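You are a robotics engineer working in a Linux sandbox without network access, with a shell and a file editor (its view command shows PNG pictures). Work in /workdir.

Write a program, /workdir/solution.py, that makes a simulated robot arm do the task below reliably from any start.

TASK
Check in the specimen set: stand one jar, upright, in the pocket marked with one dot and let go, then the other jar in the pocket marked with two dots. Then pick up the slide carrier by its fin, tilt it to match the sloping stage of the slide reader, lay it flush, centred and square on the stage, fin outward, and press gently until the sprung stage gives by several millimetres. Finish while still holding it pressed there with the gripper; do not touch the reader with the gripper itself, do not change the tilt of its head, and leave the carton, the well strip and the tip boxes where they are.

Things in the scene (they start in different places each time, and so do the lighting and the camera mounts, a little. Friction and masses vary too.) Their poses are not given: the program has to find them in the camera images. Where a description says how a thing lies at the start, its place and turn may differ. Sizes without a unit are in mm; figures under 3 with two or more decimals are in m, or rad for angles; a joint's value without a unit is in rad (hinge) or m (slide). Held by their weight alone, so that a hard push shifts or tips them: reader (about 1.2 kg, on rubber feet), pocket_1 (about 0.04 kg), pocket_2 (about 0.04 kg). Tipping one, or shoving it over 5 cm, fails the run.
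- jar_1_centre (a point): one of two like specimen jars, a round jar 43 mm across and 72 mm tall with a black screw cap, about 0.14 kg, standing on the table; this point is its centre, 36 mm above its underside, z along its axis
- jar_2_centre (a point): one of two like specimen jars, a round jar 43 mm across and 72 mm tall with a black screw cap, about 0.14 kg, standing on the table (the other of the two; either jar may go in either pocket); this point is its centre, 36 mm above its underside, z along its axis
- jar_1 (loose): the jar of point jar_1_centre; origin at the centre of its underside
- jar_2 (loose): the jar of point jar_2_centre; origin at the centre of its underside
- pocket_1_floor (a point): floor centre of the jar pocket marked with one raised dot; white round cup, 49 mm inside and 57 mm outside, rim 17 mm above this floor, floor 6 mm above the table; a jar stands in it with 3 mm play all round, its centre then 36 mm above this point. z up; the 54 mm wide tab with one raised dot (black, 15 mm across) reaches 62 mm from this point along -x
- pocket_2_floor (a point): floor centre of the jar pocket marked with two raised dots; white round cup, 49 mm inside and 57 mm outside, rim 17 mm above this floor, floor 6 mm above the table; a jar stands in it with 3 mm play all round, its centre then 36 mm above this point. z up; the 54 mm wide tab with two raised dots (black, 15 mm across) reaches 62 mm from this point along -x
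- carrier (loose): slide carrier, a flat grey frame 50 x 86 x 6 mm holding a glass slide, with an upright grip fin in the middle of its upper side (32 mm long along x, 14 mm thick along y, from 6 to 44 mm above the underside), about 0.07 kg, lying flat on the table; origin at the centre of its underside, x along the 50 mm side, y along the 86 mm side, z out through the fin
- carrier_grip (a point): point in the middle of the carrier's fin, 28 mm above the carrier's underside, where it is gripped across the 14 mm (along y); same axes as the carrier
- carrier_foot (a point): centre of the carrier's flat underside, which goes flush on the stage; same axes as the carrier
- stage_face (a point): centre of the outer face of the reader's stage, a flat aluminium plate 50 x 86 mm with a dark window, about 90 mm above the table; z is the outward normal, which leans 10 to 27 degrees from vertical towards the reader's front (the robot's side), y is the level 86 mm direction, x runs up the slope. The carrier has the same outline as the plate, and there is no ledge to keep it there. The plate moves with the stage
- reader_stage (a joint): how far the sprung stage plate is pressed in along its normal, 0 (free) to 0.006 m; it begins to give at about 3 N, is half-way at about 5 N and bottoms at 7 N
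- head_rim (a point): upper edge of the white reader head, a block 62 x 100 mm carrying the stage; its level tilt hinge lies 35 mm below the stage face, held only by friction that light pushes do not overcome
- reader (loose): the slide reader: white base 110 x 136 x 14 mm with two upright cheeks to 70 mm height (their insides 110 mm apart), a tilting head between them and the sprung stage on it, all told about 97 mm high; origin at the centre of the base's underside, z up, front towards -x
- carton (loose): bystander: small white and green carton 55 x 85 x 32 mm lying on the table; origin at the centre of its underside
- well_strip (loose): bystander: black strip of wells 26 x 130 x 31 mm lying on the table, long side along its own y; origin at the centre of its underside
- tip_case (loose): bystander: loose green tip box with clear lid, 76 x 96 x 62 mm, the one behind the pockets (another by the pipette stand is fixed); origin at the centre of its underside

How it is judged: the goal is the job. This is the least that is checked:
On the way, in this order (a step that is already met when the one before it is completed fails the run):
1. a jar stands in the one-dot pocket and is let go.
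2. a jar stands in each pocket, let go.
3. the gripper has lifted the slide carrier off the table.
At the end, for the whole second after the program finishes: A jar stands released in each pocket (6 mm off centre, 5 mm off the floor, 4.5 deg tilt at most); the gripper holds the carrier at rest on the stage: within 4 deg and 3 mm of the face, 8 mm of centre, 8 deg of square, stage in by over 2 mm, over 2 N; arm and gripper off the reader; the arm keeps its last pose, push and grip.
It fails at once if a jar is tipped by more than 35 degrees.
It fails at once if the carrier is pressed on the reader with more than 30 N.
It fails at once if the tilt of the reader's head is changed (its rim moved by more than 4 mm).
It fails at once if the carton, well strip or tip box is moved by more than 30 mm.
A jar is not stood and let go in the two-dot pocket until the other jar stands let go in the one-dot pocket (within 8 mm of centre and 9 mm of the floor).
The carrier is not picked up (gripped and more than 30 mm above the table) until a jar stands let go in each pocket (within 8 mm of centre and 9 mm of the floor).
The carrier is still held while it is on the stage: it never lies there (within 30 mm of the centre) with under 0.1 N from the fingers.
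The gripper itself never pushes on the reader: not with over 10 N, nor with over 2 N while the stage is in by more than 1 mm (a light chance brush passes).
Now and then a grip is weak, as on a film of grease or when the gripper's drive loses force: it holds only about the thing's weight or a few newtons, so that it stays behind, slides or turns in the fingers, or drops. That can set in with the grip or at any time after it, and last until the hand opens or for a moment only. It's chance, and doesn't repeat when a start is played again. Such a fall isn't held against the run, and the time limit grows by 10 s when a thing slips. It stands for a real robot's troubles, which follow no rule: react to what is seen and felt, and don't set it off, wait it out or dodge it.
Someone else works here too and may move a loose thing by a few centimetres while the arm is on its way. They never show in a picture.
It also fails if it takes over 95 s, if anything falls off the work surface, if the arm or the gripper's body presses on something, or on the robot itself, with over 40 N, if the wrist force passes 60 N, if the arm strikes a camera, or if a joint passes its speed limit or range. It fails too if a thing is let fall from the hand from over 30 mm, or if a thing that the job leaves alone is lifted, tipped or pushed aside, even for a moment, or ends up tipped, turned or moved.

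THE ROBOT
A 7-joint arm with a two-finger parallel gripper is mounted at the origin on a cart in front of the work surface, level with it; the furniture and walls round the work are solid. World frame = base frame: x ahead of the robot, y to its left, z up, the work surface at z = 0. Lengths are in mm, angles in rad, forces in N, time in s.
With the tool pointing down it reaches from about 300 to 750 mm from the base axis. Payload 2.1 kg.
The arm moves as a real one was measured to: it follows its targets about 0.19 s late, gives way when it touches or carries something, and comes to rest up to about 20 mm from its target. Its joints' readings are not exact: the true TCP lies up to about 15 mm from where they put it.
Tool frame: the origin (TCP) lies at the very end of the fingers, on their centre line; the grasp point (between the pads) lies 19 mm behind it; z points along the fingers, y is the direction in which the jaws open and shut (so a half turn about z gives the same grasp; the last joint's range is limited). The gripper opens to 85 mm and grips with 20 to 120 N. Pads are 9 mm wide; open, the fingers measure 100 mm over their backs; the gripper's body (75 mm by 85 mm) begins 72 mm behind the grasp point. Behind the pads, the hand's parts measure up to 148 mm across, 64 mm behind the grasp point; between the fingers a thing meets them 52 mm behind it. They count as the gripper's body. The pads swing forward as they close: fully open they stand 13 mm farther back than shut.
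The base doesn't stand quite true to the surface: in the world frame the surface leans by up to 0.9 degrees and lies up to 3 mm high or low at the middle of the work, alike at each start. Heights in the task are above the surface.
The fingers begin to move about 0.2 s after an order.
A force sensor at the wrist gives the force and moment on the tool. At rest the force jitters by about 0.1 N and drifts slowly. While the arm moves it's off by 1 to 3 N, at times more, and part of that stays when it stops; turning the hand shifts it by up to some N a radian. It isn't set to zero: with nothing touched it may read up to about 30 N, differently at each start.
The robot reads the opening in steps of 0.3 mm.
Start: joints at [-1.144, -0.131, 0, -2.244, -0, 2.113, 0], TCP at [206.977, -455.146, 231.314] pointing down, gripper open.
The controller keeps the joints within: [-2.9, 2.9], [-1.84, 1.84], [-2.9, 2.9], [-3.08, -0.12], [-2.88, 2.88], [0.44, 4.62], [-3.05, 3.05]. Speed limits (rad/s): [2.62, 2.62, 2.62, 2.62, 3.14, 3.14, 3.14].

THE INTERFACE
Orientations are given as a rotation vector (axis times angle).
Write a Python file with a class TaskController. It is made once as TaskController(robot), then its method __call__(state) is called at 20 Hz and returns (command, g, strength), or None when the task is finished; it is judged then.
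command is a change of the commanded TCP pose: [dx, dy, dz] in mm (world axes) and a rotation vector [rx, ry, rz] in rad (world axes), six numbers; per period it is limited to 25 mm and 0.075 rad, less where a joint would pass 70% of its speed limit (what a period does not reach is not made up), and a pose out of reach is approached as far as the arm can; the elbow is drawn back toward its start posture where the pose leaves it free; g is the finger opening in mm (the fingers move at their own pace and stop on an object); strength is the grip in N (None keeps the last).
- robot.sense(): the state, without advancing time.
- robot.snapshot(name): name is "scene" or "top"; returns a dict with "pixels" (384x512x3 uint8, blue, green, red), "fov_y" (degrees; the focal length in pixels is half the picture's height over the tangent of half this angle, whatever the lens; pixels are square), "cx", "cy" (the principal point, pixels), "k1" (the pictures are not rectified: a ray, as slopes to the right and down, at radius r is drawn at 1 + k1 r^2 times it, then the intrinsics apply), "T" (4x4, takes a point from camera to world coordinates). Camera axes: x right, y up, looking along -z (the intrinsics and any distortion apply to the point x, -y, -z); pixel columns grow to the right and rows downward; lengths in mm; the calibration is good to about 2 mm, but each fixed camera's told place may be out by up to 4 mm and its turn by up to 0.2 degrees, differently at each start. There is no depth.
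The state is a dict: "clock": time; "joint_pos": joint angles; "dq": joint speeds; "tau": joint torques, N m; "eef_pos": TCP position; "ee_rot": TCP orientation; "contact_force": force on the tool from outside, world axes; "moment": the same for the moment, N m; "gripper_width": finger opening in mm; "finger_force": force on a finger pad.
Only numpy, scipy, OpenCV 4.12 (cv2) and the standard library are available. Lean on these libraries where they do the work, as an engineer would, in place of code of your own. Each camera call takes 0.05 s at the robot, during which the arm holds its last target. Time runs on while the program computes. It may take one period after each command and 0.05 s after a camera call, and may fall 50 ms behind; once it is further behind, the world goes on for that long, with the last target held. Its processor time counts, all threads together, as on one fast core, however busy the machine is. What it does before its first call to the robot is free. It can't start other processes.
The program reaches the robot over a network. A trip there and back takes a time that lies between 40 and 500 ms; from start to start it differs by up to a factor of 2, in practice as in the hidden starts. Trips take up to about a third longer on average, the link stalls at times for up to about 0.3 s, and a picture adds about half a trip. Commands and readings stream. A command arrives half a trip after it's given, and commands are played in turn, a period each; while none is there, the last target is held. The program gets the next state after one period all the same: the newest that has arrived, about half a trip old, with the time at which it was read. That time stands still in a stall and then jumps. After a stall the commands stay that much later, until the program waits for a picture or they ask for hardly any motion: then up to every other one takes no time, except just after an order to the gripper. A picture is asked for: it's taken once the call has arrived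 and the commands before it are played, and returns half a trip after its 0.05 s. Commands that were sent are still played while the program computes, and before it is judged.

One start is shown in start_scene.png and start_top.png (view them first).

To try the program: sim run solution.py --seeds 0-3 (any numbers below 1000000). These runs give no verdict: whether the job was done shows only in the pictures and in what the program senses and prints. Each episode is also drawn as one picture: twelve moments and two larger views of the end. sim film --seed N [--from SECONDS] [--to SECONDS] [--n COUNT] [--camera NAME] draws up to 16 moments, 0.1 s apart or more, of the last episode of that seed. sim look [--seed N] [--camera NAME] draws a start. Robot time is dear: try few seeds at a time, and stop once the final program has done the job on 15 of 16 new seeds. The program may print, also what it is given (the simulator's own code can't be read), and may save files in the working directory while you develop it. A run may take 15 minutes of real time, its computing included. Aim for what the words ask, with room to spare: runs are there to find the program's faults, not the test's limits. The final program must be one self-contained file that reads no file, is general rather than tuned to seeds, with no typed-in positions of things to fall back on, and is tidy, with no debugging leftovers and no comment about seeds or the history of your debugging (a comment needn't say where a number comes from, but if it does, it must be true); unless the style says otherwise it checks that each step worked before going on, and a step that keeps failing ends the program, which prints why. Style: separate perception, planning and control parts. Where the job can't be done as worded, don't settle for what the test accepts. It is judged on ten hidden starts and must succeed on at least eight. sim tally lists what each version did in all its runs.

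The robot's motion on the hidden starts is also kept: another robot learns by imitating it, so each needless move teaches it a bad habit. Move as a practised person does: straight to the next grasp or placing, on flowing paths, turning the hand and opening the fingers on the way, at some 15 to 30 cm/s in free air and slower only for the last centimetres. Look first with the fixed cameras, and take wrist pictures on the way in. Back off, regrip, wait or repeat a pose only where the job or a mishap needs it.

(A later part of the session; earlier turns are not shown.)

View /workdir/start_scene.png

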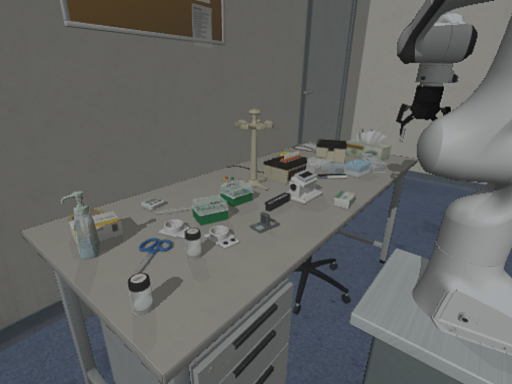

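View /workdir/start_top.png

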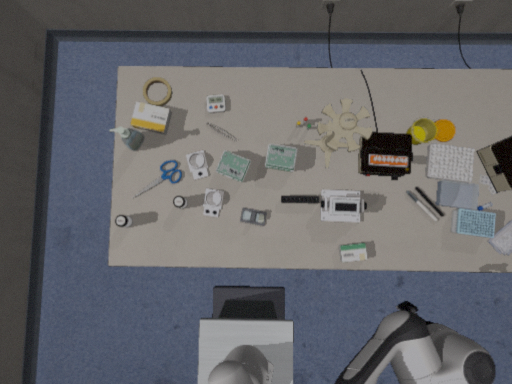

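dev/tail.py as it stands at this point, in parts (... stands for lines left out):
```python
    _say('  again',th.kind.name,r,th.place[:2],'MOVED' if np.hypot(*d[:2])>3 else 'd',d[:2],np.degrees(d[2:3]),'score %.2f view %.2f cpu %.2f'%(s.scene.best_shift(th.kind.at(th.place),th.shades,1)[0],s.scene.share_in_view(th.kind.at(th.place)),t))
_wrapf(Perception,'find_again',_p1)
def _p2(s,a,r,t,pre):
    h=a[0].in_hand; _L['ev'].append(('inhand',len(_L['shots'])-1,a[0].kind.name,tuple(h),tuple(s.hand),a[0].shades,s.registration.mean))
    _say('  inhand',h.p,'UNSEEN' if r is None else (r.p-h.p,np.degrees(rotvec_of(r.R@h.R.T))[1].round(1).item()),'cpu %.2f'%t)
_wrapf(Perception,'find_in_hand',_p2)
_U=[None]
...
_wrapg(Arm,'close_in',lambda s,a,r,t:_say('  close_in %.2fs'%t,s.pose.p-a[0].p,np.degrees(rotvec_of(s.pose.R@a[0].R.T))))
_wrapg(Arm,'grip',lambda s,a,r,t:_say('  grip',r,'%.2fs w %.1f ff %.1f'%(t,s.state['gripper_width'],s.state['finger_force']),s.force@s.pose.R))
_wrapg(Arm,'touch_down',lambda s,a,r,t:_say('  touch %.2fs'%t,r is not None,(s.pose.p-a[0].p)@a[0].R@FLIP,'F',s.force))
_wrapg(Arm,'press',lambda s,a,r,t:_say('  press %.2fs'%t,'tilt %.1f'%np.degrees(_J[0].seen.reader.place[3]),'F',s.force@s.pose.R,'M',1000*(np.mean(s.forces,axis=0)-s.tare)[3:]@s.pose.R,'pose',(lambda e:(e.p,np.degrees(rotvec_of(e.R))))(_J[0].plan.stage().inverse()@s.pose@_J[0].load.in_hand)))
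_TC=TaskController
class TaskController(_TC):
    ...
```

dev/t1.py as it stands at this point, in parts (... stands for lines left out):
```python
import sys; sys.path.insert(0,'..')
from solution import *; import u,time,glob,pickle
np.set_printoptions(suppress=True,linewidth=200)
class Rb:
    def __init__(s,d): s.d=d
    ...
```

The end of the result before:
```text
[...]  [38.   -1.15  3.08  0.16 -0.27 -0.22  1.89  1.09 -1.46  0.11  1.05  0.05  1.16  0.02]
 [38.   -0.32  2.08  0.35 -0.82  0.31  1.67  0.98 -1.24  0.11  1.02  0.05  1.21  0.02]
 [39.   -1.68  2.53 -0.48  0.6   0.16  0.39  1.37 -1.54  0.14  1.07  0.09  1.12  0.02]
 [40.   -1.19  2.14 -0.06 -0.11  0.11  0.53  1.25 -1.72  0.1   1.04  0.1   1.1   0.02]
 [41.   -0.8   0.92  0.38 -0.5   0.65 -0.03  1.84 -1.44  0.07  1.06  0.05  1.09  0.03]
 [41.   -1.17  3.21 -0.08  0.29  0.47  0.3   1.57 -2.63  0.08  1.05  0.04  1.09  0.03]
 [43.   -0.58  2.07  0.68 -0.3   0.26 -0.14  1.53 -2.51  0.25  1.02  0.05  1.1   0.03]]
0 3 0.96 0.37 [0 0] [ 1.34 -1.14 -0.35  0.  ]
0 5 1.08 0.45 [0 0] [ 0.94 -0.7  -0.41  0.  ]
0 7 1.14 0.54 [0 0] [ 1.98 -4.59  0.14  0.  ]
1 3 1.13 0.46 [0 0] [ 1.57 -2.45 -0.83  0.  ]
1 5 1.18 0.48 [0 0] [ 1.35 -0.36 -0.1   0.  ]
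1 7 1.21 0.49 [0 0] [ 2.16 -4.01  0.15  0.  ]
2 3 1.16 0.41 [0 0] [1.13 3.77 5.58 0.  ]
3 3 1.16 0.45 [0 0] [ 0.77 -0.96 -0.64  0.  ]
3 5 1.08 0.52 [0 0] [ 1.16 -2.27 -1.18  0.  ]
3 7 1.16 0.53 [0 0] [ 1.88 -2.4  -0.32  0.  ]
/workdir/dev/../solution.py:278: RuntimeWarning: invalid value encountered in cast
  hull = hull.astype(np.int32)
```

```bash
cd /workdir/dev; export OMP_NUM_THREADS=1 OPENBLAS_NUM_THREADS=1
python3 - <<'E'
from ed import *
with Ed() as r:
    r("box(*plate, (0, 6.5))","box(*plate, (2.5, 6.5))"); r("span(66.4), (0, 14)","span(66.4), (4, 14)")
    r.between("            hull = hulls[0] if","            x, y, w, h",'''            hull = hulls[0]
            if len(hulls) > 1:
                area, common = cv2.intersectConvexConvex(*(np.float32(h / 16) for h in hulls))
                if not 0 < area < canvas.size:
                    continue
                hull = np.int32(common * 16)
''')
E
python3 t4.py
```

```text
tint t-s, shade t-s, top tint-shade, scene tint-shade
[21.17  0.36  0.11  0.13 -0.3   0.43  0.15  0.21 -0.26  0.11  1.04  0.08  1.12  0.02]
[12.65  0.61  0.76  0.53  0.79  0.44  0.67  0.52  0.72  0.05  0.09  0.03  0.08  0.01]
[ 0.   -1.09 -1.73 -2.14 -3.15 -0.68 -1.48 -1.57 -2.73  0.03  0.53  0.03  0.73  0.01]
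[[ 2.    0.7   0.04  0.31 -2.58  0.17  2.39 -0.22 -0.23  0.1   1.05  0.09  1.19  0.02]
 [ 8.   -0.59  1.78 -0.09  0.34  0.3   0.13  0.79 -1.31  0.29  1.02  0.03  1.18  0.03]
 [11.    1.85 -0.92 -0.51 -3.15  1.6   1.44 -0.77 -0.79  0.06  1.18  0.07  1.08  0.02]
 [11.    0.62 -0.76 -2.14  1.14  1.2   0.38 -1.57  2.28  0.06  1.16  0.08  1.03  0.02]
 [16.   -1.09  1.84 -0.08  0.38  0.54 -0.12  1.55 -1.59  0.13  1.06  0.1   1.08  0.02]
 [20.    0.84 -0.26  0.1  -2.32  0.22  1.87 -0.52 -0.19  0.1   1.1   0.09  1.17  0.02]
 [21.   -0.52  1.9  -1.3   2.23  0.86 -0.66  0.08 -0.33  0.1   1.01  0.12  0.97  0.02]
 [23.    0.38  0.57 -0.15 -1.11  0.42 -1.05 -0.12 -2.73  0.06  1.12  0.04  1.16  0.02]
 [23.    0.4   0.16 -0.75 -1.86  0.62  1.08 -0.52 -0.94  0.05  1.1   0.04  1.19  0.02]
 [25.    1.38  0.84 -0.71 -0.1   2.48 -0.46  0.4  -1.4   0.07  1.17  0.08  1.21  0.02]
 [25.    1.97 -0.27  1.6  -1.84  0.21  0.6  -0.16 -0.98  0.06  1.12  0.08  1.14  0.02]
 [33.    1.97 -1.73  0.87 -1.07 -0.08  0.64 -1.18  1.3   0.03  0.93  0.06  1.03  0.02]
 [33.    1.04 -1.71  0.4   0.37  0.08 -0.54 -0.56  1.54  0.03  0.94  0.06  0.99  0.02]
 [38.   -0.13  1.38  0.24 -0.35 -0.42  2.03 -0.05  0.29  0.11  1.06  0.05  1.19  0.02]
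 [38.    0.6   1.    0.33 -0.93  0.27  1.95 -0.    0.02  0.11  1.02  0.05  1.22  0.02]]
0 3 0.95 0.37 [0 0] [-0.81  1.14  0.24  0.  ]
0 5 1.06 0.46 [0 0] [-0.43  0.9   0.32  0.  ]
0 7 1.14 0.54 [0 0] [-0.    0.49  0.57  0.  ]
1 3 1.12 0.46 [0 0] [-0.03 -0.55 -1.4   0.  ]
1 5 1.15 0.49 [0 0] [-0.27  0.49 -0.46  0.  ]
1 7 1.21 0.46 [0 0] [0.48 0.52 0.08 0.  ]
2 3 1.13 0.39 [0 0] [-0.56  6.24  6.04  0.  ]
3 3 1.14 0.48 [0 0] [-0.58  0.74  0.16  0.  ]
3 5 1.08 0.53 [0 0] [-0.07 -0.61 -0.87  0.  ]
3 7 1.16 0.52 [0 0] [ 0.41  0.47 -0.44  0.  ]
```

```bash
cd /workdir/dev; export OMP_NUM_THREADS=1 OPENBLAS_NUM_THREADS=1
python3 - <<'E'
from ed import *
with Ed() as r:
    r("        self.colours = np.tile(np.float32(kind.shades), (3, 1)).T\n","        self.hue = np.zeros(2)\n")
    r("        self.edges = edge_field(grey)\n","        self.edges = edge_field(grey)\n")
    r("    def hue_of(self, parts):",'''    def brightness_at(self, points):
        """The strongest colour channel where these points appear."""
        pixels = np.float32(self.camera.project(points.reshape(1, -1, 3)))
        colours = cv2.remap(self.colour, pixels, None, cv2.INTER_LINEAR)
        return colours.max(2).reshape(points.shape[:-1])

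    def hue_of(self, parts):''')
    r("USUAL_TILT =","POCKETS = POCKET_1, POCKET_2\nUSUAL_TILT =")
    r('''        for pocket, twin in zip(self.pockets, self.pockets[::-1]):
            if len(pocket.sightings) < len(twin.sightings):
                pocket.shades, pocket.colours = twin.shades, twin.colours
''','''        for pocket in self.pockets:
            if not pocket.hue.any():
                pocket.hue = self.reader.hue
''')
    r("    MOVED = 3.5                                 #","    MOVED = 5.0                                 #")
    r("def _candidates(self, picture, kind, shades, near, yaws, reach, taken):","def _candidates(self, search, camera, kind, near, yaws, taken):")
    r("picture.search(kind.at(start), shades, reach)","search(start)"); r("shifted_place(picture.camera, kind, start","shifted_place(camera, kind, start")
    r("self._candidates(self.top, kind, kind.shades, near, kind.yaws, 78, taken)","self._candidates(lambda at: self.top.search(kind.at(at), kind.shades, 78),\n                                        self.top.camera, kind, near, kind.yaws, taken)")
    r.between("        if kind not in (POCKET_1","        return middle <",'''        if kind not in POCKETS:
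            return True
        spots = kind.pose(place).apply(box((-47,), (-13, 0, 13), (9,)))
        left, middle, right = self.top.brightness_at(spots)
''')
    r("def find(self, kind):","def find(self, kind, least=0.35):")
    r('''            place = self.top.fit(kind.at, place, kind.steps).x
            if vote > 0.7 * self.FOUND and self._dots_agree(kind, place):
                return self._enter(kind, place)
        raise Mishap(f"the {kind.name} is nowhere to be seen")
''','''            if vote > least and self._dots_agree(kind, place):
                return self._enter(kind, self._refine(self.top, kind, place)[0])
        raise Mishap(f"the {kind.name} is nowhere to be seen standing")

    @staticmethod
    def _refine(picture, kind, place, prior=None):
        """The exact place of a thing, its shades, and the edge agreement that they give."""
        if kind in POCKETS:
            hue = picture.hue_of(kind.at(place))
            place = ShadowFree(picture, kind, hue).fit(place)
        fit = picture.fit(kind.at, place, kind.steps, prior)
        shades = fit.colours.mean(1)**0.75 * np.array(kind.shades)**0.25
        clarity, _ = picture.best_shift(kind.at(fit.x), shades, 0)
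        if kind not in POCKETS:
            return fit.x, shades, clarity
        doubts = np.array([0.5 + 0.02 / (np.linalg.norm(hue) + 1e-3),
                           0.5 + 6 * max(0, 0.92 - clarity)])
        return np.average([place, fit.x], axis=0, weights=doubts**-2), shades, clarity
''')
    r.between("        prior = np.diag(np.array([10, 10, 0.004","    def look(self",'''        spread = [10, 10, 0.004, 0.025] if kind is READER else [10, 10, 0.03, 1]
        seen, shades, clarity = self._refine(self.scene, kind, start,
                                             np.diag(np.array(spread)**-2.0))
        thing.hue = self.scene.hue_of(kind.at(seen))
        thing.record(camera, seen)
        rows = self.registration.pair_sensitivity(kind.anchor_at(place))
        noise = np.eye(2) * (0.7 + 2 * max(0, 0.85 - clarity))**2
        if self.registration.update(rows, (place - seen)[:2], noise):
            thing.shades = shades
        else:
            del thing.sightings[camera]
        return thing

''')
    r("        self.clarity = 0.75                     # the edge agreement to expect there\n","")
    r.between("        prior = np.diag(np.array([20, 20, 20","        fit = self.scene.fit(model, start",'''        rows = registration.hand_sensitivity(joints)
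        prior = np.diag(np.array([8, 8, 8, 0.01, 0.01, 0.01])**-2.0)
''')
    r("0.03), prior)\n        rows = registration.hand_sensitivity(joints)\n","0.03), prior)\n")
    r("[0.25, 0.25, 0.25, 0.003, 0.003, 0.006]","[0.3, 0.3, 0.3, 0.005, 0.005, 0.008]")
    r.between("    def find_again(","# ======================================================================================\n# Planning",'''    def find_again(self, thing, dropped_at=None):
        """Look for a thing in the scene picture, around where it was. True if it is seen."""
        kind, old, camera = thing.kind, thing.place, self.scene.camera
        near, distance, yaws = old, 70, old[2] + np.radians(range(-24, 25, 8))
        if dropped_at is not None:
            near, distance, yaws = np.r_[dropped_at[:2], old[2:]], 130, kind.yaws
        reach = int(distance * camera.focal / np.linalg.norm(kind.anchor_at(near) - camera.pose.p))
        self._hide_for(near, but=thing)
        pale = ShadowFree(self.scene, kind, thing.hue) if kind in (*POCKETS, READER) else None

        def search(place, pixels=reach):
            if pale:
                return pale.search(place, pixels)
            return self.scene.search(kind.at(place), thing.shades, pixels)

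        stayed = search(old, 0)[0].max()
        if pale and stayed > 0.8 and camera in thing.sightings:
            return True
        matches = self._candidates(search, camera, kind, near, [0] if kind is JAR else yaws,
                                   self.standing(but=thing))
        score, place = next((m for m in matches if apart(m[1], near) < distance), (0, old))
        if score < stayed + 0.08:
            score, place = stayed, old
        if score < 0.7 * self.FOUND:
            return False
        place = pale.fit(place) if pale else self.scene.fit(kind.at, place, kind.steps).x
        moved = apart(place, old) > self.MOVED or abs(place[2] - old[2]) > 0.1
        if search(place, 0)[0].max() < self.FOUND * (1.3 if pale else 1) * (1.05 if moved else 0.7):
            return False
        if moved or dropped_at is not None:
            thing.sightings.clear()
            thing.record(camera, place)
        elif self.scene.share_in_view(kind.at(place)) > 0.7:
            if not pale or camera not in thing.sightings:
                thing.record(camera, place)
        return True

    def _cap_contrast(self, pose, drops):
        """How clearly a black band shows above something paler, for a jar that is lower than
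        `pose` by each of the `drops`; 1 at best."""
        eye = pose.inverse().apply(self.scene.camera.pose.p)
        angles = bearing((0, 0), eye) + np.linspace(-0.6, 0.6, 7)
        arc = 20 * np.c_[np.cos(angles), np.sin(angles), np.zeros(7)]

        def darkness(heights):
            levels = np.subtract.outer(heights, drops).T
            points = pose.apply(arc + levels[..., None, None] * UP)
            return np.clip(1.5 - self.scene.brightness_at(points) / 0.25, 0, 1).mean((1, 2))

        return darkness(np.arange(56, 68, 2.0)) - darkness(np.arange(46, 54, 2.0))

    def jar_stands_in(self, pocket):
        """Whether the scene picture shows a jar in the pocket; None if it can't tell."""
        pose = pocket.pose.shifted(POCKET_FLOOR * UP)
        cap = placed(JAR.parts, pose)
        self._hide_for(pose.p, but=pocket)
        if self.scene.share_in_view(cap) < 0.9:
            return None
        return bool(self.scene.best_shift(cap, JAR.shades, 2)[0] > self.FOUND
                    or self._cap_contrast(pose, np.arange(-3.0, 4)).max() > 0.6)

    def find_in_hand(self, load):
        """The load's pose in the tool frame if it is seen to have slipped, or else None."""
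        self._hide_for(self.hand.p)
        slipped = (self._jar_slip if load.kind is JAR else self._carrier_slip)(load)
        self.in_front.append(placed(load.kind.outline, self.hand @ (slipped or load.in_hand)))
        return slipped

    def _jar_slip(self, load):
        drops = np.arange(-24.0, 36)
        contrast = self._cap_contrast(self.hand @ load.in_hand, drops)
        contrast[load.in_hand.p[2] + drops < 20] = 0
        best = contrast.argmax()
        if contrast[best] < max(0.5, contrast[np.abs(drops) <= 2].max() + 0.15):
            return None
        slipped = load.in_hand.shifted(drops[best] * UP)
        in_view = self.scene.share_in_view(placed(JAR.parts, self.hand @ slipped)) > 0.4
        return slipped if in_view else None

    def _carrier_slip(self, load):
        """Try slides and turns between the pads against the background of the first picture."""
        camera, in_hand, pads = self.scene.camera, load.in_hand, -15 * UP
        window = camera.window(placed(CARRIER.parts, self.hand @ in_hand), 10)
        image, behind = self.scene.colour[window], self.first_scene.colour[window]
        clear, shades = self.scene.clear[window], np.float32(load.thing.shades)
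        tint = 1 + np.float32(load.thing.hue) @ Picture.HUE_AXES

        def slipped(slide, angle):
            rotation = turn((0, np.radians(angle), 0))
            return Pose(pads - rotation @ pads + slide * UP, rotation) @ in_hand

        @lru_cache(maxsize=None)
        def misfit(slide, angle):
            cover = camera.render(placed(CARRIER.parts, self.hand @ slipped(slide, angle)), window, 2)
            own = image - (1 - cover.sum(2, keepdims=True)) * behind
            lit = cover @ shades
            grey = np.clip(own.mean(2), 0.3 * lit, 1.3 * lit)
            error = ((own - grey[..., None] * tint)**2).mean(2) / (0.04 + 0.1 * image.mean(2))**2
            return (clear * error / (1 + error)).sum()

        best = min(((s, a) for s in range(0, 25, 6) for a in range(-24, 25, 12)),
                   key=lambda slip: misfit(*slip))
        for step in (3, 1.5, 0.75):
            best = min(((best[0] + i * step, best[1] + j * 2 * step)
                        for i in (0, -1, 1) for j in (0, -1, 1)), key=lambda slip: misfit(*slip))
        size = camera.render(placed(CARRIER.parts, self.hand @ in_hand), window, 1).sum()
        unmoved = min(misfit(s, a) for s in (0, 2) for a in (-3, 0, 3))
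        self.dbg = best, (unmoved - misfit(*best)) / size, [(misfit(*k) - unmoved) / size for k in ((0,12),(0,-12),(6,0))]
        return slipped(*best) if unmoved - misfit(*best) > 0.06 * size else None


''')
    # control
    r('''class Bumped(Mishap):''','''class Slackened(Mishap):
    """The grip has lost its force."""


class Bumped(Mishap):''')
    r("    def zero_force(self):",'''    def centre_of_pressure(self, surface):
        """Where the force's line of action passes the xy plane of the pose `surface`."""
        force, moment = (np.mean(list(self.forces)[-2:], axis=0) - self.tare).reshape(2, 3) @ surface.R
        sensor = surface.inverse().apply(self.pose.apply(ServoModel.FLANGE))
        moment = 1000 * moment + np.cross(sensor, force)
        return np.array([-moment[1], moment[0], 0]) / max(force[2], 1)

    def zero_force(self):''')
    r("            self.held_width = None\n            raise Slipped","            self.held_width, self.weight = None, 0.0\n            raise Slipped")
    r("    def wait(self, seconds):",'''    def brake(self):
        """Bring a move that was broken off smoothly to rest."""
        if len(self.history) > 1:
            pace = difference(self.history[-1][1], self.history[-2][1])
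            for share in (0.8, 0.6, 0.4, 0.2):
                yield self.command(self.aim.moved(share * pace))

    def wait(self, seconds):''')
    r("def command(self, aim=None, pressing=None):","def command(self, aim=None, touching=False):")
    r("Along `pressing` the arm is left to give way.","While `touching` something the arm is left to give way.")
    r('''        if pressing is not None:
            error[:3] -= (error[:3] @ pressing) * pressing
        nudge = error * self.fresh * self.TRIM_GAIN * PERIOD / (1 + (speed / 110)**4)
''','''        gain = self.TRIM_GAIN / (1 + (speed / 110)**4) if self.fresh and not touching else 0
        nudge = gain * PERIOD * error
''')
    r("pressing=UP","touching=True")
    r("            yield self.command()\n            found","            yield self.command(touching=self.state[\"finger_force\"] > 1)\n            found")
    r.between("    def touch_down(","    def grip(",'''    def touch_down(self, goal, normal, gate, force, beyond):
        """Lower the load towards `goal` until it is borne with `force`, lining it up before it
        is nearer than `gate`. Returns how far short of the goal the hand then is."""
        offset = difference(self.aim, goal)
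        gap, speed, elapsed, lined_up = offset[:3] @ normal, 0.0, 0.0, False
        offset[:3] -= gap * normal
        lining = 0.2 + max(np.linalg.norm(offset[:3]) / 60, np.linalg.norm(offset[3:]) / 0.5)
        self.zero_force()
        while gap > -beyond:
            self._check_grip()
            error = self.pose.p - goal.p
            if self.force @ normal > force:
                return error @ normal
            self._check_force(self.BUMP)
            elapsed += PERIOD
            share = min(elapsed / lining, 1)
            lined_up |= share == 1 and (np.linalg.norm(np.cross(error, normal)) < 1.4
                                        or elapsed > lining + 1.5)
            limit = np.clip(CREEP + 4 * gap, CREEP, 45)
            if not lined_up:
                limit = np.clip((gap - gate) / max(lining + 0.3 - elapsed, 0.15), 0, limit)
            speed = min(speed + 12, limit)
            gap -= speed * PERIOD
            aim = goal.moved(offset * (1 + np.cos(np.pi * share)) / 2).shifted(gap * normal)
            yield self.command(aim, touching=gap < -2)
        raise Mishap("the load met nothing where it should have")

    def press(self, normal, force, patience=6.0):
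        """Push against `normal` until the force has come to rest near `force`."""
        aim, steady = self.aim, 0
        for _ in range(round(patience / PERIOD)):
            self._check_grip()
            lack = force - self.force @ normal
            steady = steady + self.fresh if abs(lack) < 0.8 else 0
            if steady >= 6:
                return
            aim = aim.shifted(-normal * np.clip(3.5 * lack, -CREEP, CREEP) * PERIOD * self.fresh)
            yield self.command(aim, touching=True)
        raise Mishap("the pressing force does not settle")

''')
    r("        self.thing, self.kind, self.shades = thing, thing.kind, thing.shades\n","        self.thing, self.kind = thing, thing.kind\n")
    r.between("class Job:",None,'''class Job:
    TRIES = 5
    PRESS_FORCE, STAGE_GIVE = 6.3, 2.5

    def __init__(self, robot):
        self.robot = robot
        self.seen = Perception(robot)
        self.plan = Planner(self.seen)
        self.arm = Arm(robot.sense(), self.seen.registration)
        self.load = None
        self.dropped = {}                       # thing: where it left the hand
        self.felt_offset = np.zeros(3)          # of the pocket, from meeting its rim

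    def run(self):
        """Do whichever step is due until the job is done or one step has failed too often."""
        self.seen.survey()
        self.arm.update(self.robot.sense())
        failures, troubled = Counter(), False
        while True:
            pocket = next((p for p in self.seen.pockets if p not in self.seen.filled), None)
            try:
                if troubled:
                    yield from self.recover(pocket)
                elif not self.load:
                    yield from self.pick(self.plan.next_jar(self.arm.aim) if pocket
                                         else self.seen.carrier)
                elif pocket:
                    yield from self.stand_jar(pocket)
                else:
                    yield from self.press_carrier()
                    return
                troubled = False
            except Mishap as mishap:
                failures[pocket] += 1
                if failures[pocket] >= self.TRIES:
                    raise
                print(f"Trying again: {mishap}.")
                troubled = True

    def look(self):
        yield from self.arm.wait(0.1)
        self.seen.look(self.load)
        if self.load:
            self.load.slipped_to = self.seen.find_in_hand(self.load) or self.load.slipped_to

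    def look_from_aside(self, thing):
        """Get the arm out of the way and search the whole table for a thing."""
        place = self.dropped.pop(thing, thing.place)
        aside = self.plan.out_of_view(place)
        yield from self.arm.move(self.plan.transit(self.arm.aim, aside, hanging=60))
        yield from self.look()
        self.seen.find_anywhere(thing)
        self.arm.update(self.robot.sense())

    def check_place(self, thing):
        """From the pose above a thing, see where it is now. False if the arm had to leave."""
        yield from self.look()
        for jar in self.seen.jars:
            if jar is not thing and self.seen.in_view(jar):
                self.seen.find_again(jar)
        if not self.seen.find_again(thing):
            yield from self.look_from_aside(thing)
            return False
        self.arm.update(self.robot.sense())
        return True

    def approach(self, thing, route, commands):
        """Travel `route()` to above a thing by means of `commands`, and check its place."""
        yield from commands(route())
        if not (yield from self.check_place(thing)):
            yield from commands(route())

    def pick(self, thing):
        arm, plan, grasp = self.arm, self.plan, GRASPS[thing.kind]

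        def route():
            hover = plan.grasp(thing, arm.aim, False).shifted((grasp.hover - grasp.height) * UP)
            return plan.transit(arm.aim, hover, thing, rise=self.clear_height(hover))

        def reach(legs):
            for command in arm.move(legs):
                yield command
                if arm.pose.p[2] > 85 or apart(arm.pose.p, thing.place) < 20:
                    arm.opening = grasp.opening

        yield from self.approach(thing, route, reach)
        self.check_pockets()
        goal = plan.grasp(thing, arm.aim, True)
        yield from arm.move(plan.descent(arm.aim, goal, thing.kind.height), 0.4, bump=5)
        yield from arm.close_in(goal, 2, 6, bump=5)
        if not (yield from arm.grip(grasp.width, GRIP_FORCE)):
            raise Mishap(f"the fingers did not get hold of the {thing.kind.name}")
        self.load = Load(thing, arm.joints, self.seen.registration)
        self.seen.held, arm.weight = thing, grasp.weight

    def clear_height(self, goal):
        """How high the empty hand has to rise before it makes for `goal`."""
        aim = self.arm.aim.p
        return 108 if aim[2] < 85 and apart(aim, goal.p) > 25 else 0

    def check_pockets(self):
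        for pocket in self.seen.filled:
            if self.seen.jar_stands_in(pocket) is False:
                jar = self.seen.filled.pop(pocket)
                self.seen.jars.append(jar)
                self.dropped[jar] = pocket.place
                raise Mishap(f"no jar stands in the {pocket.kind.name}")

    def carry(self, legs):
        """Move with the load. If the grip slackens while lifting, set it back and grip anew."""
        arm = self.arm
        start, lifting = arm.aim, arm.aim.p[2] < GRASPS[self.load.kind].height + 3
        for command in arm.move(legs):
            yield command
            if (lifting and apart(arm.pose.p, start.p) < 15
                    and 0.5 < arm.state["finger_force"] < 0.4 * GRIP_FORCE):
                yield from arm.brake()
                above = Pose(np.r_[start.p[:2], arm.aim.p[2]], start.R)
                yield from arm.move([(above, LIFT), (start, APPROACH)], 0.4)
                yield from arm.close_in(start, 3, 3)
                yield from arm.release(GRASPS[self.load.kind].opening)
                raise Mishap("the grip lost its force")

    def stand_jar(self, pocket):
        arm, plan, load = self.arm, self.plan, self.load

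        def route():
            goal = plan.jar_in_pocket(pocket, arm.aim, load.in_hand)
            hover = goal.shifted((JAR_HOVER - POCKET_FLOOR) * UP)
            return plan.transit(arm.aim, hover, pocket, load.in_hand.p[2], JAR_RADIUS + 5)

        yield from self.approach(pocket, route, self.carry)
        goal = plan.jar_in_pocket(pocket, arm.aim, load.in_hand).shifted(self.felt_offset)
        depth = POCKET_RIM - POCKET_FLOOR
        short = yield from arm.touch_down(goal, UP, depth + 3, 2.3, 45)
        if short > 0.55 * depth:
            contact = arm.centre_of_pressure(Pose((arm.pose @ load.in_hand).p, np.eye(3)))
            self.felt_offset -= 2.5 * contact / max(np.linalg.norm(contact), 10)
            raise Bumped("the jar came down on the pocket's rim")
        yield from arm.release(GRASPS[JAR].opening)
        self.seen.fill(pocket, load.thing)
        self.load, self.felt_offset = None, np.zeros(3)

    def press_carrier(self):
        arm, plan, load = self.arm, self.plan, self.load

        def route():
            stage = plan.stage()
            hover = (stage @ load.in_hand.inverse()).shifted(STAGE_HOVER * stage.R[:, 2])
            return plan.transit(arm.aim, hover, None, load.in_hand.p[2] + 10, 50)

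        yield from self.approach(self.seen.reader, route, self.carry)
        stage = plan.stage()
        goal, normal = stage @ load.in_hand.inverse(), stage.R[:, 2]
        short = yield from arm.touch_down(goal, normal, 10, 2.0, 35)
        if short > 6:
            raise Bumped("the carrier met the reader too early")
        yield from arm.press(normal, self.PRESS_FORCE)
        if short - (arm.pose.p - goal.p) @ normal < self.STAGE_GIVE:
            raise Bumped("the stage does not give")

    def recover(self, pocket):
        """Get clear after a mishap, and find whatever has left the hand."""
        arm, seen = self.arm, self.seen
        if self.load and not arm.held_width:
            self.dropped[self.load.thing] = arm.pose.p
            self.load = seen.held = None
        yield from arm.brake()
        if self.load:
            yield from arm.move([(arm.aim.shifted(-25 * arm.aim.R[:, 2]), APPROACH)], 0.3, np.inf)
            return
        grasp = GRASPS[JAR if pocket else CARRIER]
        yield from arm.release(grasp.opening)
        rise = max(grasp.hover + 10 - arm.aim.p[2], 0)
        yield from arm.move([(arm.aim.shifted(rise * UP), LIFT)], 0.4, np.inf)
        for thing, place in list(self.dropped.items()):
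            yield from self.look()
            if pocket and apart(place, pocket.place) < 40 and seen.jar_stands_in(pocket):
                seen.fill(pocket, thing)
            elif not seen.find_again(thing, dropped_at=place):
                yield from self.look_from_aside(thing)
            self.dropped.pop(thing, None)
            arm.update(self.robot.sense())


class TaskController:
    def __init__(self, robot):
        self.robot, self.job, self.steps = robot, None, None

    def __call__(self, state):
        if self.job is None:
            self.job = Job(self.robot)
            self.steps = self.job.run()
        else:
            self.job.arm.update(state)
        try:
            return next(self.steps, None)
        except Mishap as mishap:
            print(f"Giving up: {mishap}.")
            return None
''')
    r("place = self.dropped.pop(thing, thing.place)","place = self.dropped.get(thing, thing.place)")
    r("import deque,","import Counter, deque,")
    r.between("class Slipped(","class ServoModel","")
    r.s=r.s.replace("raise Slipped(","raise Mishap(").replace("raise Bumped(","raise Mishap(")
    r("def first_jar(","def next_jar(")
    r("        one, two = (pocket","        if len(self.seen.jars) == 1:\n            return self.seen.jars[0]\n        one, two = (pocket")
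    r("        self.filled = []                        # pockets in which a jar stands\n","        self.filled = {}                        # pocket: the jar that stands in it\n        self.held = None\n")
    r("        return [thing for thing in (*self.jars, *self.pockets, self.carrier, self.reader) if thing]\n",'''        return [thing for thing in (*self.jars, *self.pockets, self.carrier, self.reader)
                if thing and thing is not self.held]

    def fill(self, pocket, jar):
        self.jars.remove(jar)
        self.filled[pocket], self.held = jar, None
''')
    r('''    def look_from_above(self):
        self.top = self._take("top")
''','''    def find_anywhere(self, thing):
        """Take a new top picture and search all of it for a thing that has gone missing."""
        self.top = self._take("top")
        least = 0.58 if thing.kind in (JAR, CARRIER) else 0.35
        thing.sightings = self.find(thing.kind, least, but=thing).sightings

    def in_view(self, thing):
        self._hide_for(thing.place, but=thing)
        return self.scene.share_in_view(thing.kind.at(thing.place)) > 0.7
''')
    r("least=0.35):","least=0.35, but=None):"); r("[], [], self.standing()","[], [], self.standing(but)")
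    r("            self._hide_for(place)\n            second","            self._hide_for(place, but)\n            second")
    r("                return self._enter(kind, self._refine","                self._hide_for(place, but)\n                return self._enter(kind, self._refine")
    r("        self._hide_for(place)\n        if self.scene.share","        if self.scene.share")
    r("    def out_of_view(",'''    @staticmethod
    def descent(start, goal, top):
        """Legs from a hover down to a grasp, lined up before the fingers pass the height `top`."""
        lined_up = min(top + 10 + 0.5 * apart(start.p, goal.p), start.p[2])
        return [(Pose(np.r_[goal.p[:2], lined_up], goal.R), 1.4 * APPROACH), (goal, APPROACH)]

    def out_of_view(''')
    r("height = goal.p[2] + 8\n","height = goal.p[2] + min(8, 0.1 * apart(start.p, goal.p))\n")
s=open('tail.py').read()
s=s.replace("'UNSEEN' if r is None else (r.p","'same' if r is None else ('SLIP',r.p").replace("a[0].shades,","a[0].thing.shades,").replace("round(1).item()),'cpu","round(1).item()),s.__dict__.pop('dbg',''),'cpu")
s=s.replace("'pose',(lambda","'cop',s.centre_of_pressure(_J[0].plan.stage()),'pose',(lambda")
s=s.replace("suppress=True,","suppress=True, legacy='1.25',")
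open('tail.py','w').write(s)
E
cat > rock.py <<'E'

_op=Job.press_carrier
def _rock(s):
    yield from _op(s)
    a=s.arm; st=s.plan.stage(); st=st.shifted(-4*st.R[:,2]); a0=a.aim; n=st.R[:,2]; d=0; o=[]
    for i in range(160):
        d+=np.clip(3*(5.8-a.force@n),-10,10)*.05
        ang=np.radians(7)*np.sin(2*np.pi*i/160); yield a.command((st@Pose(np.zeros(3),turn((0,ang,0)))@st.inverse()@a0).shifted(-d*n),True)
        o.append([np.degrees(rotvec_of(a.pose.R@a0.R.T)@st.R[:,1]),*a.centre_of_pressure(st)[:2],*(a.force@st.R),(a.pose.p-a0.p)@n])
    print(np.array(o).reshape(20,8,-1).mean(1).T)
Job.press_carrier=_rock
E
sed -i 's#dev/tail.py >#dev/tail.py $2 >#' go.sh; sed -i 's/^Picture.PALE.*; A=0/A=0/' t1.py; python3 t1.py | grep -E "False|\['|^[a-z\[]"; ./go.sh 1-2 dev/rock.py; ./go.sh 11 dev/rock.py
```

```text
11 t 0.78 109 ['carrier'] tilt 15.7 d 1.2 [0.95, 0.8, 0.58, 0.61, 0.8, 0.37]
12 t 0.71 94 ['one-dot pocket'] tilt 21.3 d 1.1 [0.92, 0.89, 0.82, 0.96, 0.93, 0.84]
24 t 0.70 76 ['two-dot pocket'] tilt 17.5 d 1.0 [0.97, 0.93, 0.93, 0.76, 0.93, 0.84]
35 t 0.81 88 ['two-dot pocket'] tilt 13.3 d 2.6 [0.88, 0.98, 0.93, 0.68, 0.9, 0.84]
43 t 0.84 79 ['one-dot pocket'] tilt 18.7 d -0.6 [0.87, 0.95, 0.76, 0.97, 0.89, 0.82]
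jar [-0.11  0.11  0.    0.  ] [0.3  0.33 0.   0.  ]
one-dot pocket [ 0.26 -0.11  0.2   0.  ] [0.37 0.49 0.43 0.  ]
two-dot pocket [ 0.2  -0.09  0.14  0.  ] [0.31 0.52 0.41 0.  ]
carrier [-0.19  0.06 -0.23  0.  ] [0.45 0.61 0.77 0.  ]
reader [-0.01 -0.18  0.06  0.69] [0.34 0.39 0.08 0.77]
[ 0.31087696 -0.00557383 -0.01246567] [0.56845594 0.0004706  0.00067925]
seed 1: ran (38.51 s, 1.06 s of it while the program computed)
  peaks (forces smoothed over 0.04 s; joint_speed as a share of its limit): {'wrist_N': 7.53, 'joint_speed': 0.45}
  printed:
      4.9 hand [ 0.5  0.9 -0.3] [-0.1 -0.1  0. ] v [-6.5  9.4 -2.7] cpu 0.04
      4.9   again jar True [500.6 267.4] d [-0.   0.1] [0.] score 0.85 view 0.81 cpu 0.01
      4.9   again jar True [367.6 360.6] d [ 0.  -0.1] [0.] score 0.91 view 1.00 cpu 0.01
      6.3   close_in 0.05s [1.4 0.6 4.2] [0.1 0.2 0.1]
      6.9   grip True 0.60s w 38.5 ff 52.1 [ 0.3  0.5 -2.2]
      9.5 hand [-0.6 -0.8 -3.1] [ 0.7  0.3 -0.8] v [-0.3 -2.1 -0.2] cpu 0.03
      9.5   inhand [ 0.4  0.  35.8] same  cpu 0.00
      9.5   again jar True [500.3 267.7] d [-0. -0.] [0.] score 0.91 view 1.00 cpu 0.00
      9.5   again jar False [367.2 361.1] d [0. 0.] [0.] score 0.02 view 1.00 cpu 0.00
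      9.5   again one-dot pocket True [503.3 -44.4] d [0. 0.] [0.] score 0.30 view 0.90 cpu 0.00
     11.1   touch 1.58s True [0.2 0.3 1.4] F [-1.8  0.6  8. ]
     13.7 hand [ 0.1 -0.1  0.8] [-0.2 -0.1  0.2] v [1.3 0.4 0. ] cpu 0.02
     13.7   again jar True [500.8 267.3] d [ 0.4 -0.3] [0.] score 0.84 view 1.00 cpu 0.01
     15.0   close_in 0.04s [1.  0.3 3. ] [0. 0. 0.]
     15.5   grip True 0.56s w 38.9 ff 48.6 [ 0.1  1.9 -4.2]
     16.9 hand [ 0.4 -0.2  1.2] [0.  0.3 0.1] v [-0.  -0.2 -0.2] cpu 0.02
     16.9   inhand [-0.4  0.  34.4] same  cpu 0.00
     16.9   again jar False [500.8 267.1] d [0. 0.] [0.] score 0.06 view 1.00 cpu 0.00
     16.9   again two-dot pocket True [581.4 174.9] d [0. 0.] [0.] score 0.25 view 0.91 cpu 0.00
     18.7   touch 1.77s True [1.3 0.8 1. ] F [-0.4  0.1  2.5]
     20.9 hand [-0.1 -0.3  0.1] [ 0.1  0.1 -0.2] v [-0.4  0.1 -0.2] cpu 0.02
     20.9   again carrier True [434.2 114.1] d [ 0.2 -0.3] [-0.1] score 0.69 view 1.00 cpu 0.03
     22.1   close_in 0.05s [ 0.  -0.3  5. ] [-0.  -0.1 -0. ]
     22.7   grip True 0.61s w 12.3 ff 50.8 [-0.2 -0.9 -3.6]
     25.7 hand [ 0.3  0.4 -0.2] [ 0.1 -0.4  0.2] v [-2.8 -5.2 -3.9] cpu 0.01
     25.7   inhand [-0.5  0.  13.1] same ((0.75, 1.5), 0.010627082, [0.09274757, 0.13043705, 0.13650414]) cpu 0.02
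     25.7   again reader True [ 461.7 -319.3] d [0. 0.] [0.] score 0.44 view 0.96 cpu 0.01
     27.6   touch 1.82s True [-0.2 -0.7 -0.5] F [-1.1  1.1  2.3]
     29.0   press 1.44s tilt 17.2 F [-1.  -1.6 -5.8] M [ 265.5 -250.9    6.4] cop [ -7.9 -10.2   0. ] pose (array([ 1.5, -1.6, -5.5]), array([-0.1, -0.5, -0.1]))
    [[ -0.4   1.2   3.2   4.8   5.9   6.3   6.3   5.6   4.1   2.2   0.   -2.1  -4.1  -5.8  -6.9  -7.3  -7.1  -6.3  -4.9  -3.1]
     [ -1.2   3.8  20.6  24.7  32.1  38.8  43.9  39.2  31.5  19.5   9.9 -26.2 -48.4 -51.5 -59.4 -60.3 -51.9 -42.2 -39.7 -22.6]
     [-11.8   0.8   1.3  -8.1  -0.5   4.2   4.8   2.1  -0.5  -1.8   0.6  -9.8   4.7   9.6  15.4   6.5  13.3  11.7  15.5  20.1]
     [ -1.2  -0.9  -0.8  -0.4  -0.3  -0.2  -0.4  -0.8  -0.9  -1.   -1.   -1.1  -1.2  -1.3  -1.3  -1.4  -1.2  -1.1  -0.7  -0.2]
     [  1.7   1.3   1.3   1.7   1.5   1.4   1.5   1.8   1.7   1.6   1.3   1.5   1.2   1.2   1.1   1.2   1.4   0.7   0.4   0.6]
     [  5.9   6.3   6.3   6.1   6.2   6.1   6.1   6.    6.    5.9   5.4   5.4   5.9   6.3   6.1   6.2   6.    5.5   5.1   5.2]
     [  7.7   8.    8.8   9.4   9.9  10.2  10.2  10.    9.9   9.6   9.3   8.7   8.8   9.1   9.7   9.9  10.2  10.6  10.4   9.8]]
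    KEY 471.694
seed 2: ran (37.03 s, 0.84 s of it while the program computed)
  peaks (forces smoothed over 0.04 s; joint_speed as a share of its limit): {'wrist_N': 6.04, 'joint_speed': 0.41}; upsets: ['jar_1 was moved 19 mm at 3.8 s']
  printed:
      4.5 hand [-0.2  0.7  2.8] [0.4 0.1 0.1] v [-2.1  8.9 -1. ] cpu 0.04
      4.5   again jar True [528.2 265.6] d [-0.  0.] [0.] score 0.86 view 0.72 cpu 0.01
      4.5   again jar True [450.5 261. ] MOVED [17.1 -9.4] [0.] score 0.80 view 1.00 cpu 0.01
      5.9   close_in 0.00s [0.9 0.9 4.9] [0.1 0.1 0.1]
      6.5   grip True 0.55s w 38.5 ff 51.5 [0.7 0.3 0.4]
      9.0 hand [-0.8 -0.9  4. ] [ 0.2  0.6 -0.4] v [-0.2 -1.6 -0.3] cpu 0.04
      9.0   inhand [ 0.1  0.  35. ] same  cpu 0.00
      9.0   again jar False [449.4 259.9] d [0. 0.] [0.] score 0.13 view 1.00 cpu 0.00
      9.0   again jar True [527.1 264.4] d [-0. -0.] [0.] score 0.96 view 1.00 cpu 0.01
      9.0   again one-dot pocket True [551.7 -48.1] d [0. 0.] [0.] score 0.68 view 0.91 cpu 0.00
     10.5   touch 1.47s True [-0.2  0.3  1.4] F [-0.8 -0.   6.4]
     13.1 hand [0.6 0.4 0.1] [ 0.2 -0.2  0.2] v [2.  0.9 1.4] cpu 0.02
     13.1   again jar True [526.9 264.8] d [0. 0.] [0.] score 0.92 view 1.00 cpu 0.01
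     14.2   close_in 0.00s [0.9 0.3 4.1] [0.  0.  0.1]
     14.8   grip True 0.56s w 38.9 ff 53.1 [-0.   0.8 -0.2]
     16.3 hand [ 0.6 -0.1  1.1] [0.1 0.  0.4] v [-1.   0.5 -0.8] cpu 0.02
     16.3   inhand [-0.9  0.  35.1] same  cpu 0.00
     16.3   again jar False [527.  264.8] d [0. 0.] [0.] score 0.01 view 1.00 cpu 0.01
     16.3   again two-dot pocket True [574.3 118.3] d [0. 0.] [0.] score 0.75 view 0.92 cpu 0.00
     17.8   touch 1.48s True [-0.   0.2  2.8] F [-2.9 -0.8 10. ]
     20.3 hand [-0.4 -0.1 -0.9] [0.7 0.4 0.2] v [1.2 0.8 1.3] cpu 0.01
     20.3   again carrier True [415.  -64.3] d [0.1 0.1] [0.4] score 0.75 view 0.99 cpu 0.02
     21.6   close_in 0.05s [0.  0.7 3.1] [ 0.1 -0.1 -0.1]
     22.2   grip True 0.55s w 12.3 ff 50.4 [-0.  -0.3 -0.6]
     24.4 hand [-0.2 -0.5  0.2] [-0.2 -0.4  0.4] v [-2.  -4.4  0.4] cpu 0.02
     24.4   inhand [-0.4  0.  12.6] same ((0.75, 1.5), 0.004220034, [0.13650222, 0.104154274, 0.2015733]) cpu 0.02
     24.4   again reader True [ 552.4 -279.9] d [0. 0.] [0.] score 0.64 view 0.95 cpu 0.01
     26.1   touch 1.67s True [-1.  -0.1 -1.1] F [-1.1  0.9  2.3]
     27.5   press 1.40s tilt 18.4 F [-1.3 -0.7 -5.9] M [ 177.6 -339.1   15.7] cop [-15.1   8.1   0. ] pose (array([ 0. , -0.6, -5.6]), array([ 0. , -0.3,  0.1]))
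    [[ -0.2   1.4   3.2   4.7   5.7   6.2   6.2   5.6   4.2   2.3   0.2  -1.9  -3.9  -5.6  -6.8  -7.2  -7.2  -6.5  -5.1  -3.3]
     [ -7.9  -2.3   1.6  10.7  21.7  32.4  34.   25.   16.2   0.3  -9.2 -44.  -49.9 -54.9 -58.1 -59.2 -67.7 -59.4 -42.3 -39.6]
     [  7.6  -8.1  -3.8  -5.4  -5.7  -5.2   0.4   7.1   9.6   0.2 -10.2 -14.9  -7.7  -7.7  -1.   -0.8   7.6   3.1   6.1  -4.2]
     [ -1.5  -0.9  -0.5  -0.3  -0.5  -0.6  -0.7  -0.8  -0.8  -0.8  -1.1  -1.1  -1.3  -1.4  -1.5  -1.4  -1.   -0.7  -0.6  -0.3]
     [  0.5   0.3   0.6   0.8   0.5   0.8   1.2   1.5   1.4   1.5   1.6   1.5   1.4   1.4   1.3   1.4   1.3   1.3   1.    1.1]
     [  6.    6.    6.    6.1   6.2   6.3   6.3   6.2   5.7   5.4   5.4   5.7   6.3   6.3   6.1   6.1   5.8   5.3   4.9   5. ]
     [  7.5   7.8   8.4   8.9   9.3   9.5   9.6   9.3   9.3   8.8   8.1   7.8   8.1   8.7   9.3   9.6   9.9  10.1  10.2   9.3]]
    KEY 456.448
seed 1 drawn, picture: /workdir/pics/film_55_1.png
seed 2 drawn, picture: /workdir/pics/film_55_2.png
2 run
seed 11: ran (37.88 s, 0.99 s of it while the program computed)
  peaks (forces smoothed over 0.04 s; joint_speed as a share of its limit): {'wrist_N': 8.26, 'joint_speed': 0.46}
  printed:
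      4.2 hand [ 3.8 -1.1  0.4] [0.2 0.5 0.1] v [ 0.4  7.  -3.7] cpu 0.02
      4.2   again jar True [552.3 249.3] d [0. 0.] [0.] score 0.95 view 1.00 cpu 0.01
      4.2   again jar True [405.7 158.1] d [0.1 0. ] [0.] score 0.75 view 1.00 cpu 0.01
      5.7   close_in 0.09s [ 1.6 -0.8  5.2] [-0.  -0.1 -0.1]
      6.3   grip True 0.62s w 39.9 ff 29.5 [ -0.6   2.8 -11.2]
      8.1 hand [-0.4 -0.2  2. ] [0.2 0.1 0.1] v [ 0.1 -0.1 -0.8] cpu 0.04
      8.1   inhand [ 0.5  0.  36.1] same  cpu 0.00
      8.1   again jar True [552.1 249.4] d [ 0. -0.] [0.] score 0.95 view 1.00 cpu 0.00
      8.1   again jar False [405.5 158.3] d [0. 0.] [0.] score 0.17 view 1.00 cpu 0.01
      8.1   again one-dot pocket True [608.  130.1] d [0. 0.] [0.] score 0.52 view 0.85 cpu 0.00
      9.9   touch 1.83s True [1.  1.2 1.5] F [-1.6  0.2  2.5]
     11.8 hand [0.  0.2 1. ] [ 0.   0.2 -0.2] v [ 0.7 -1.1  0.4] cpu 0.02
     11.8   again jar True [552.2 249.2] d [ 0.1 -0.1] [0.] score 0.91 view 1.00 cpu 0.01
     13.2   close_in 0.10s [-0.1 -0.2  3.3] [ 0.  -0.1 -0. ]
     13.8   grip True 0.60s w 39.9 ff 35.9 [-0.8  2.5 -7.7]
     16.3 hand [-0.2  0.3 -0.5] [-0.   0.1 -0.4] v [ 0.3 -3.9  0.7] cpu 0.01
     16.3   inhand [-0.4 -0.  34.2] same  cpu 0.00
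     16.3   again jar False [552.1 249.5] d [0. 0.] [0.] score 0.04 view 1.00 cpu 0.01
     16.3   again two-dot pocket True [553.5 -28.3] d [0. 0.] [0.] score 0.61 view 0.90 cpu 0.00
     18.0   touch 1.69s True [ 0.2 -0.2  1.6] F [-0.9  0.1  3.4]
     20.7   KF REJECT [-5.2  6.   3.  -0.   0.  -0. ]
     20.7 hand [ 0.1 -0.5  8.5] [-0.2  0.2 -0. ] v [0.5 2.4 0.9] cpu 0.04
     20.7   again carrier True [485.9  73.9] d [0.5 0.1] [-0.2] score 0.89 view 0.98 cpu 0.02
     22.2   close_in 0.11s [-0.2 -0.3  4.6] [ 0.  -0.   0.1]
     22.8   grip True 0.59s w 12.6 ff 39.8 [-2.5 -1.  -9.4]
     25.5   KF REJECT [  2.8 -19.6  -3.3   0.   -0.    0. ]
     25.5   KF REJECT [  2.8 -19.6  -3.3   0.   -0.    0. ]
     25.5 hand [ 10.6   3.5 -16.6] [ 0.4 -0.   0.2] v [-3.  -4.5 -1.8] cpu 0.04
     25.5   inhand [-0.   0.  12.2] ('SLIP', array([-5. ,  0. , -4.2]), -10.5) ((-3.75, -10.5), 0.08399051, [0.13775244, -0.04055909, 0.049717255]) cpu 0.03
     25.5   again reader True [ 487.5 -283.3] d [0. 0.] [0.] score 0.36 view 0.98 cpu 0.00
     27.4   touch 1.92s True [ 0.  -0.4  3.4] F [-1.   1.7  2.6]
     28.3   press 0.95s tilt 15.7 F [ 0.1 -2.2 -6.4] M [ 548.3 -535.5   37.7] cop [-87.6  20.2   0. ] pose (array([-0.5, -0.5, -0.2]), array([-0.1, -0.4, -0.2]))
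    [[  -0.4    1.2    3.3    4.9    6.1    6.6    6.6    5.8    4.4    2.5    0.3   -2.    -4.    -5.6   -6.8   -7.2   -7.2   -6.4   -5.    -3.2]
     [ -79.1  -89.4  -86.1  -82.2  -70.5  -75.   -82.7  -79.4  -91.7  -91.3  -91.3  -94.6  -96.   -94.5  -96.2 -101.9 -105.2  -98.9 -102.9  -95.1]
     [  16.2   23.4   19.9   18.8   14.9   12.9   13.6   16.1   22.2   30.1   29.1   26.5   32.4   37.2   37.9   20.7   18.7   12.1    8.8   27.3]
     [  -1.2   -1.1   -1.1   -0.6   -1.    -0.8   -0.7   -1.3   -1.2   -1.5   -1.7   -1.7   -1.5   -1.4   -1.5   -2.    -1.5   -0.6   -0.7   -0.8]
     [   2.4    1.9    1.7    2.     1.9    1.9    1.8    2.1    2.2    2.2    2.4    2.7    2.8    2.9    2.5    2.3    2.5    2.3    2.2    1.8]
     [   6.3    5.8    5.7    5.3    5.5    5.5    5.6    5.9    6.3    6.3    6.3    6.4    6.1    6.4    6.3    6.1    5.9    5.3    5.1    5.2]
     [   7.7    7.8    7.3    7.1    6.4    6.1    6.     5.6    5.6    6.3    7.1    8.     8.8    9.5   10.1   10.3   10.7   11.1   10.9    9.8]]
    KEY 449.248
seed 11 drawn, picture: /workdir/pics/film_56_11.png
1 run
```

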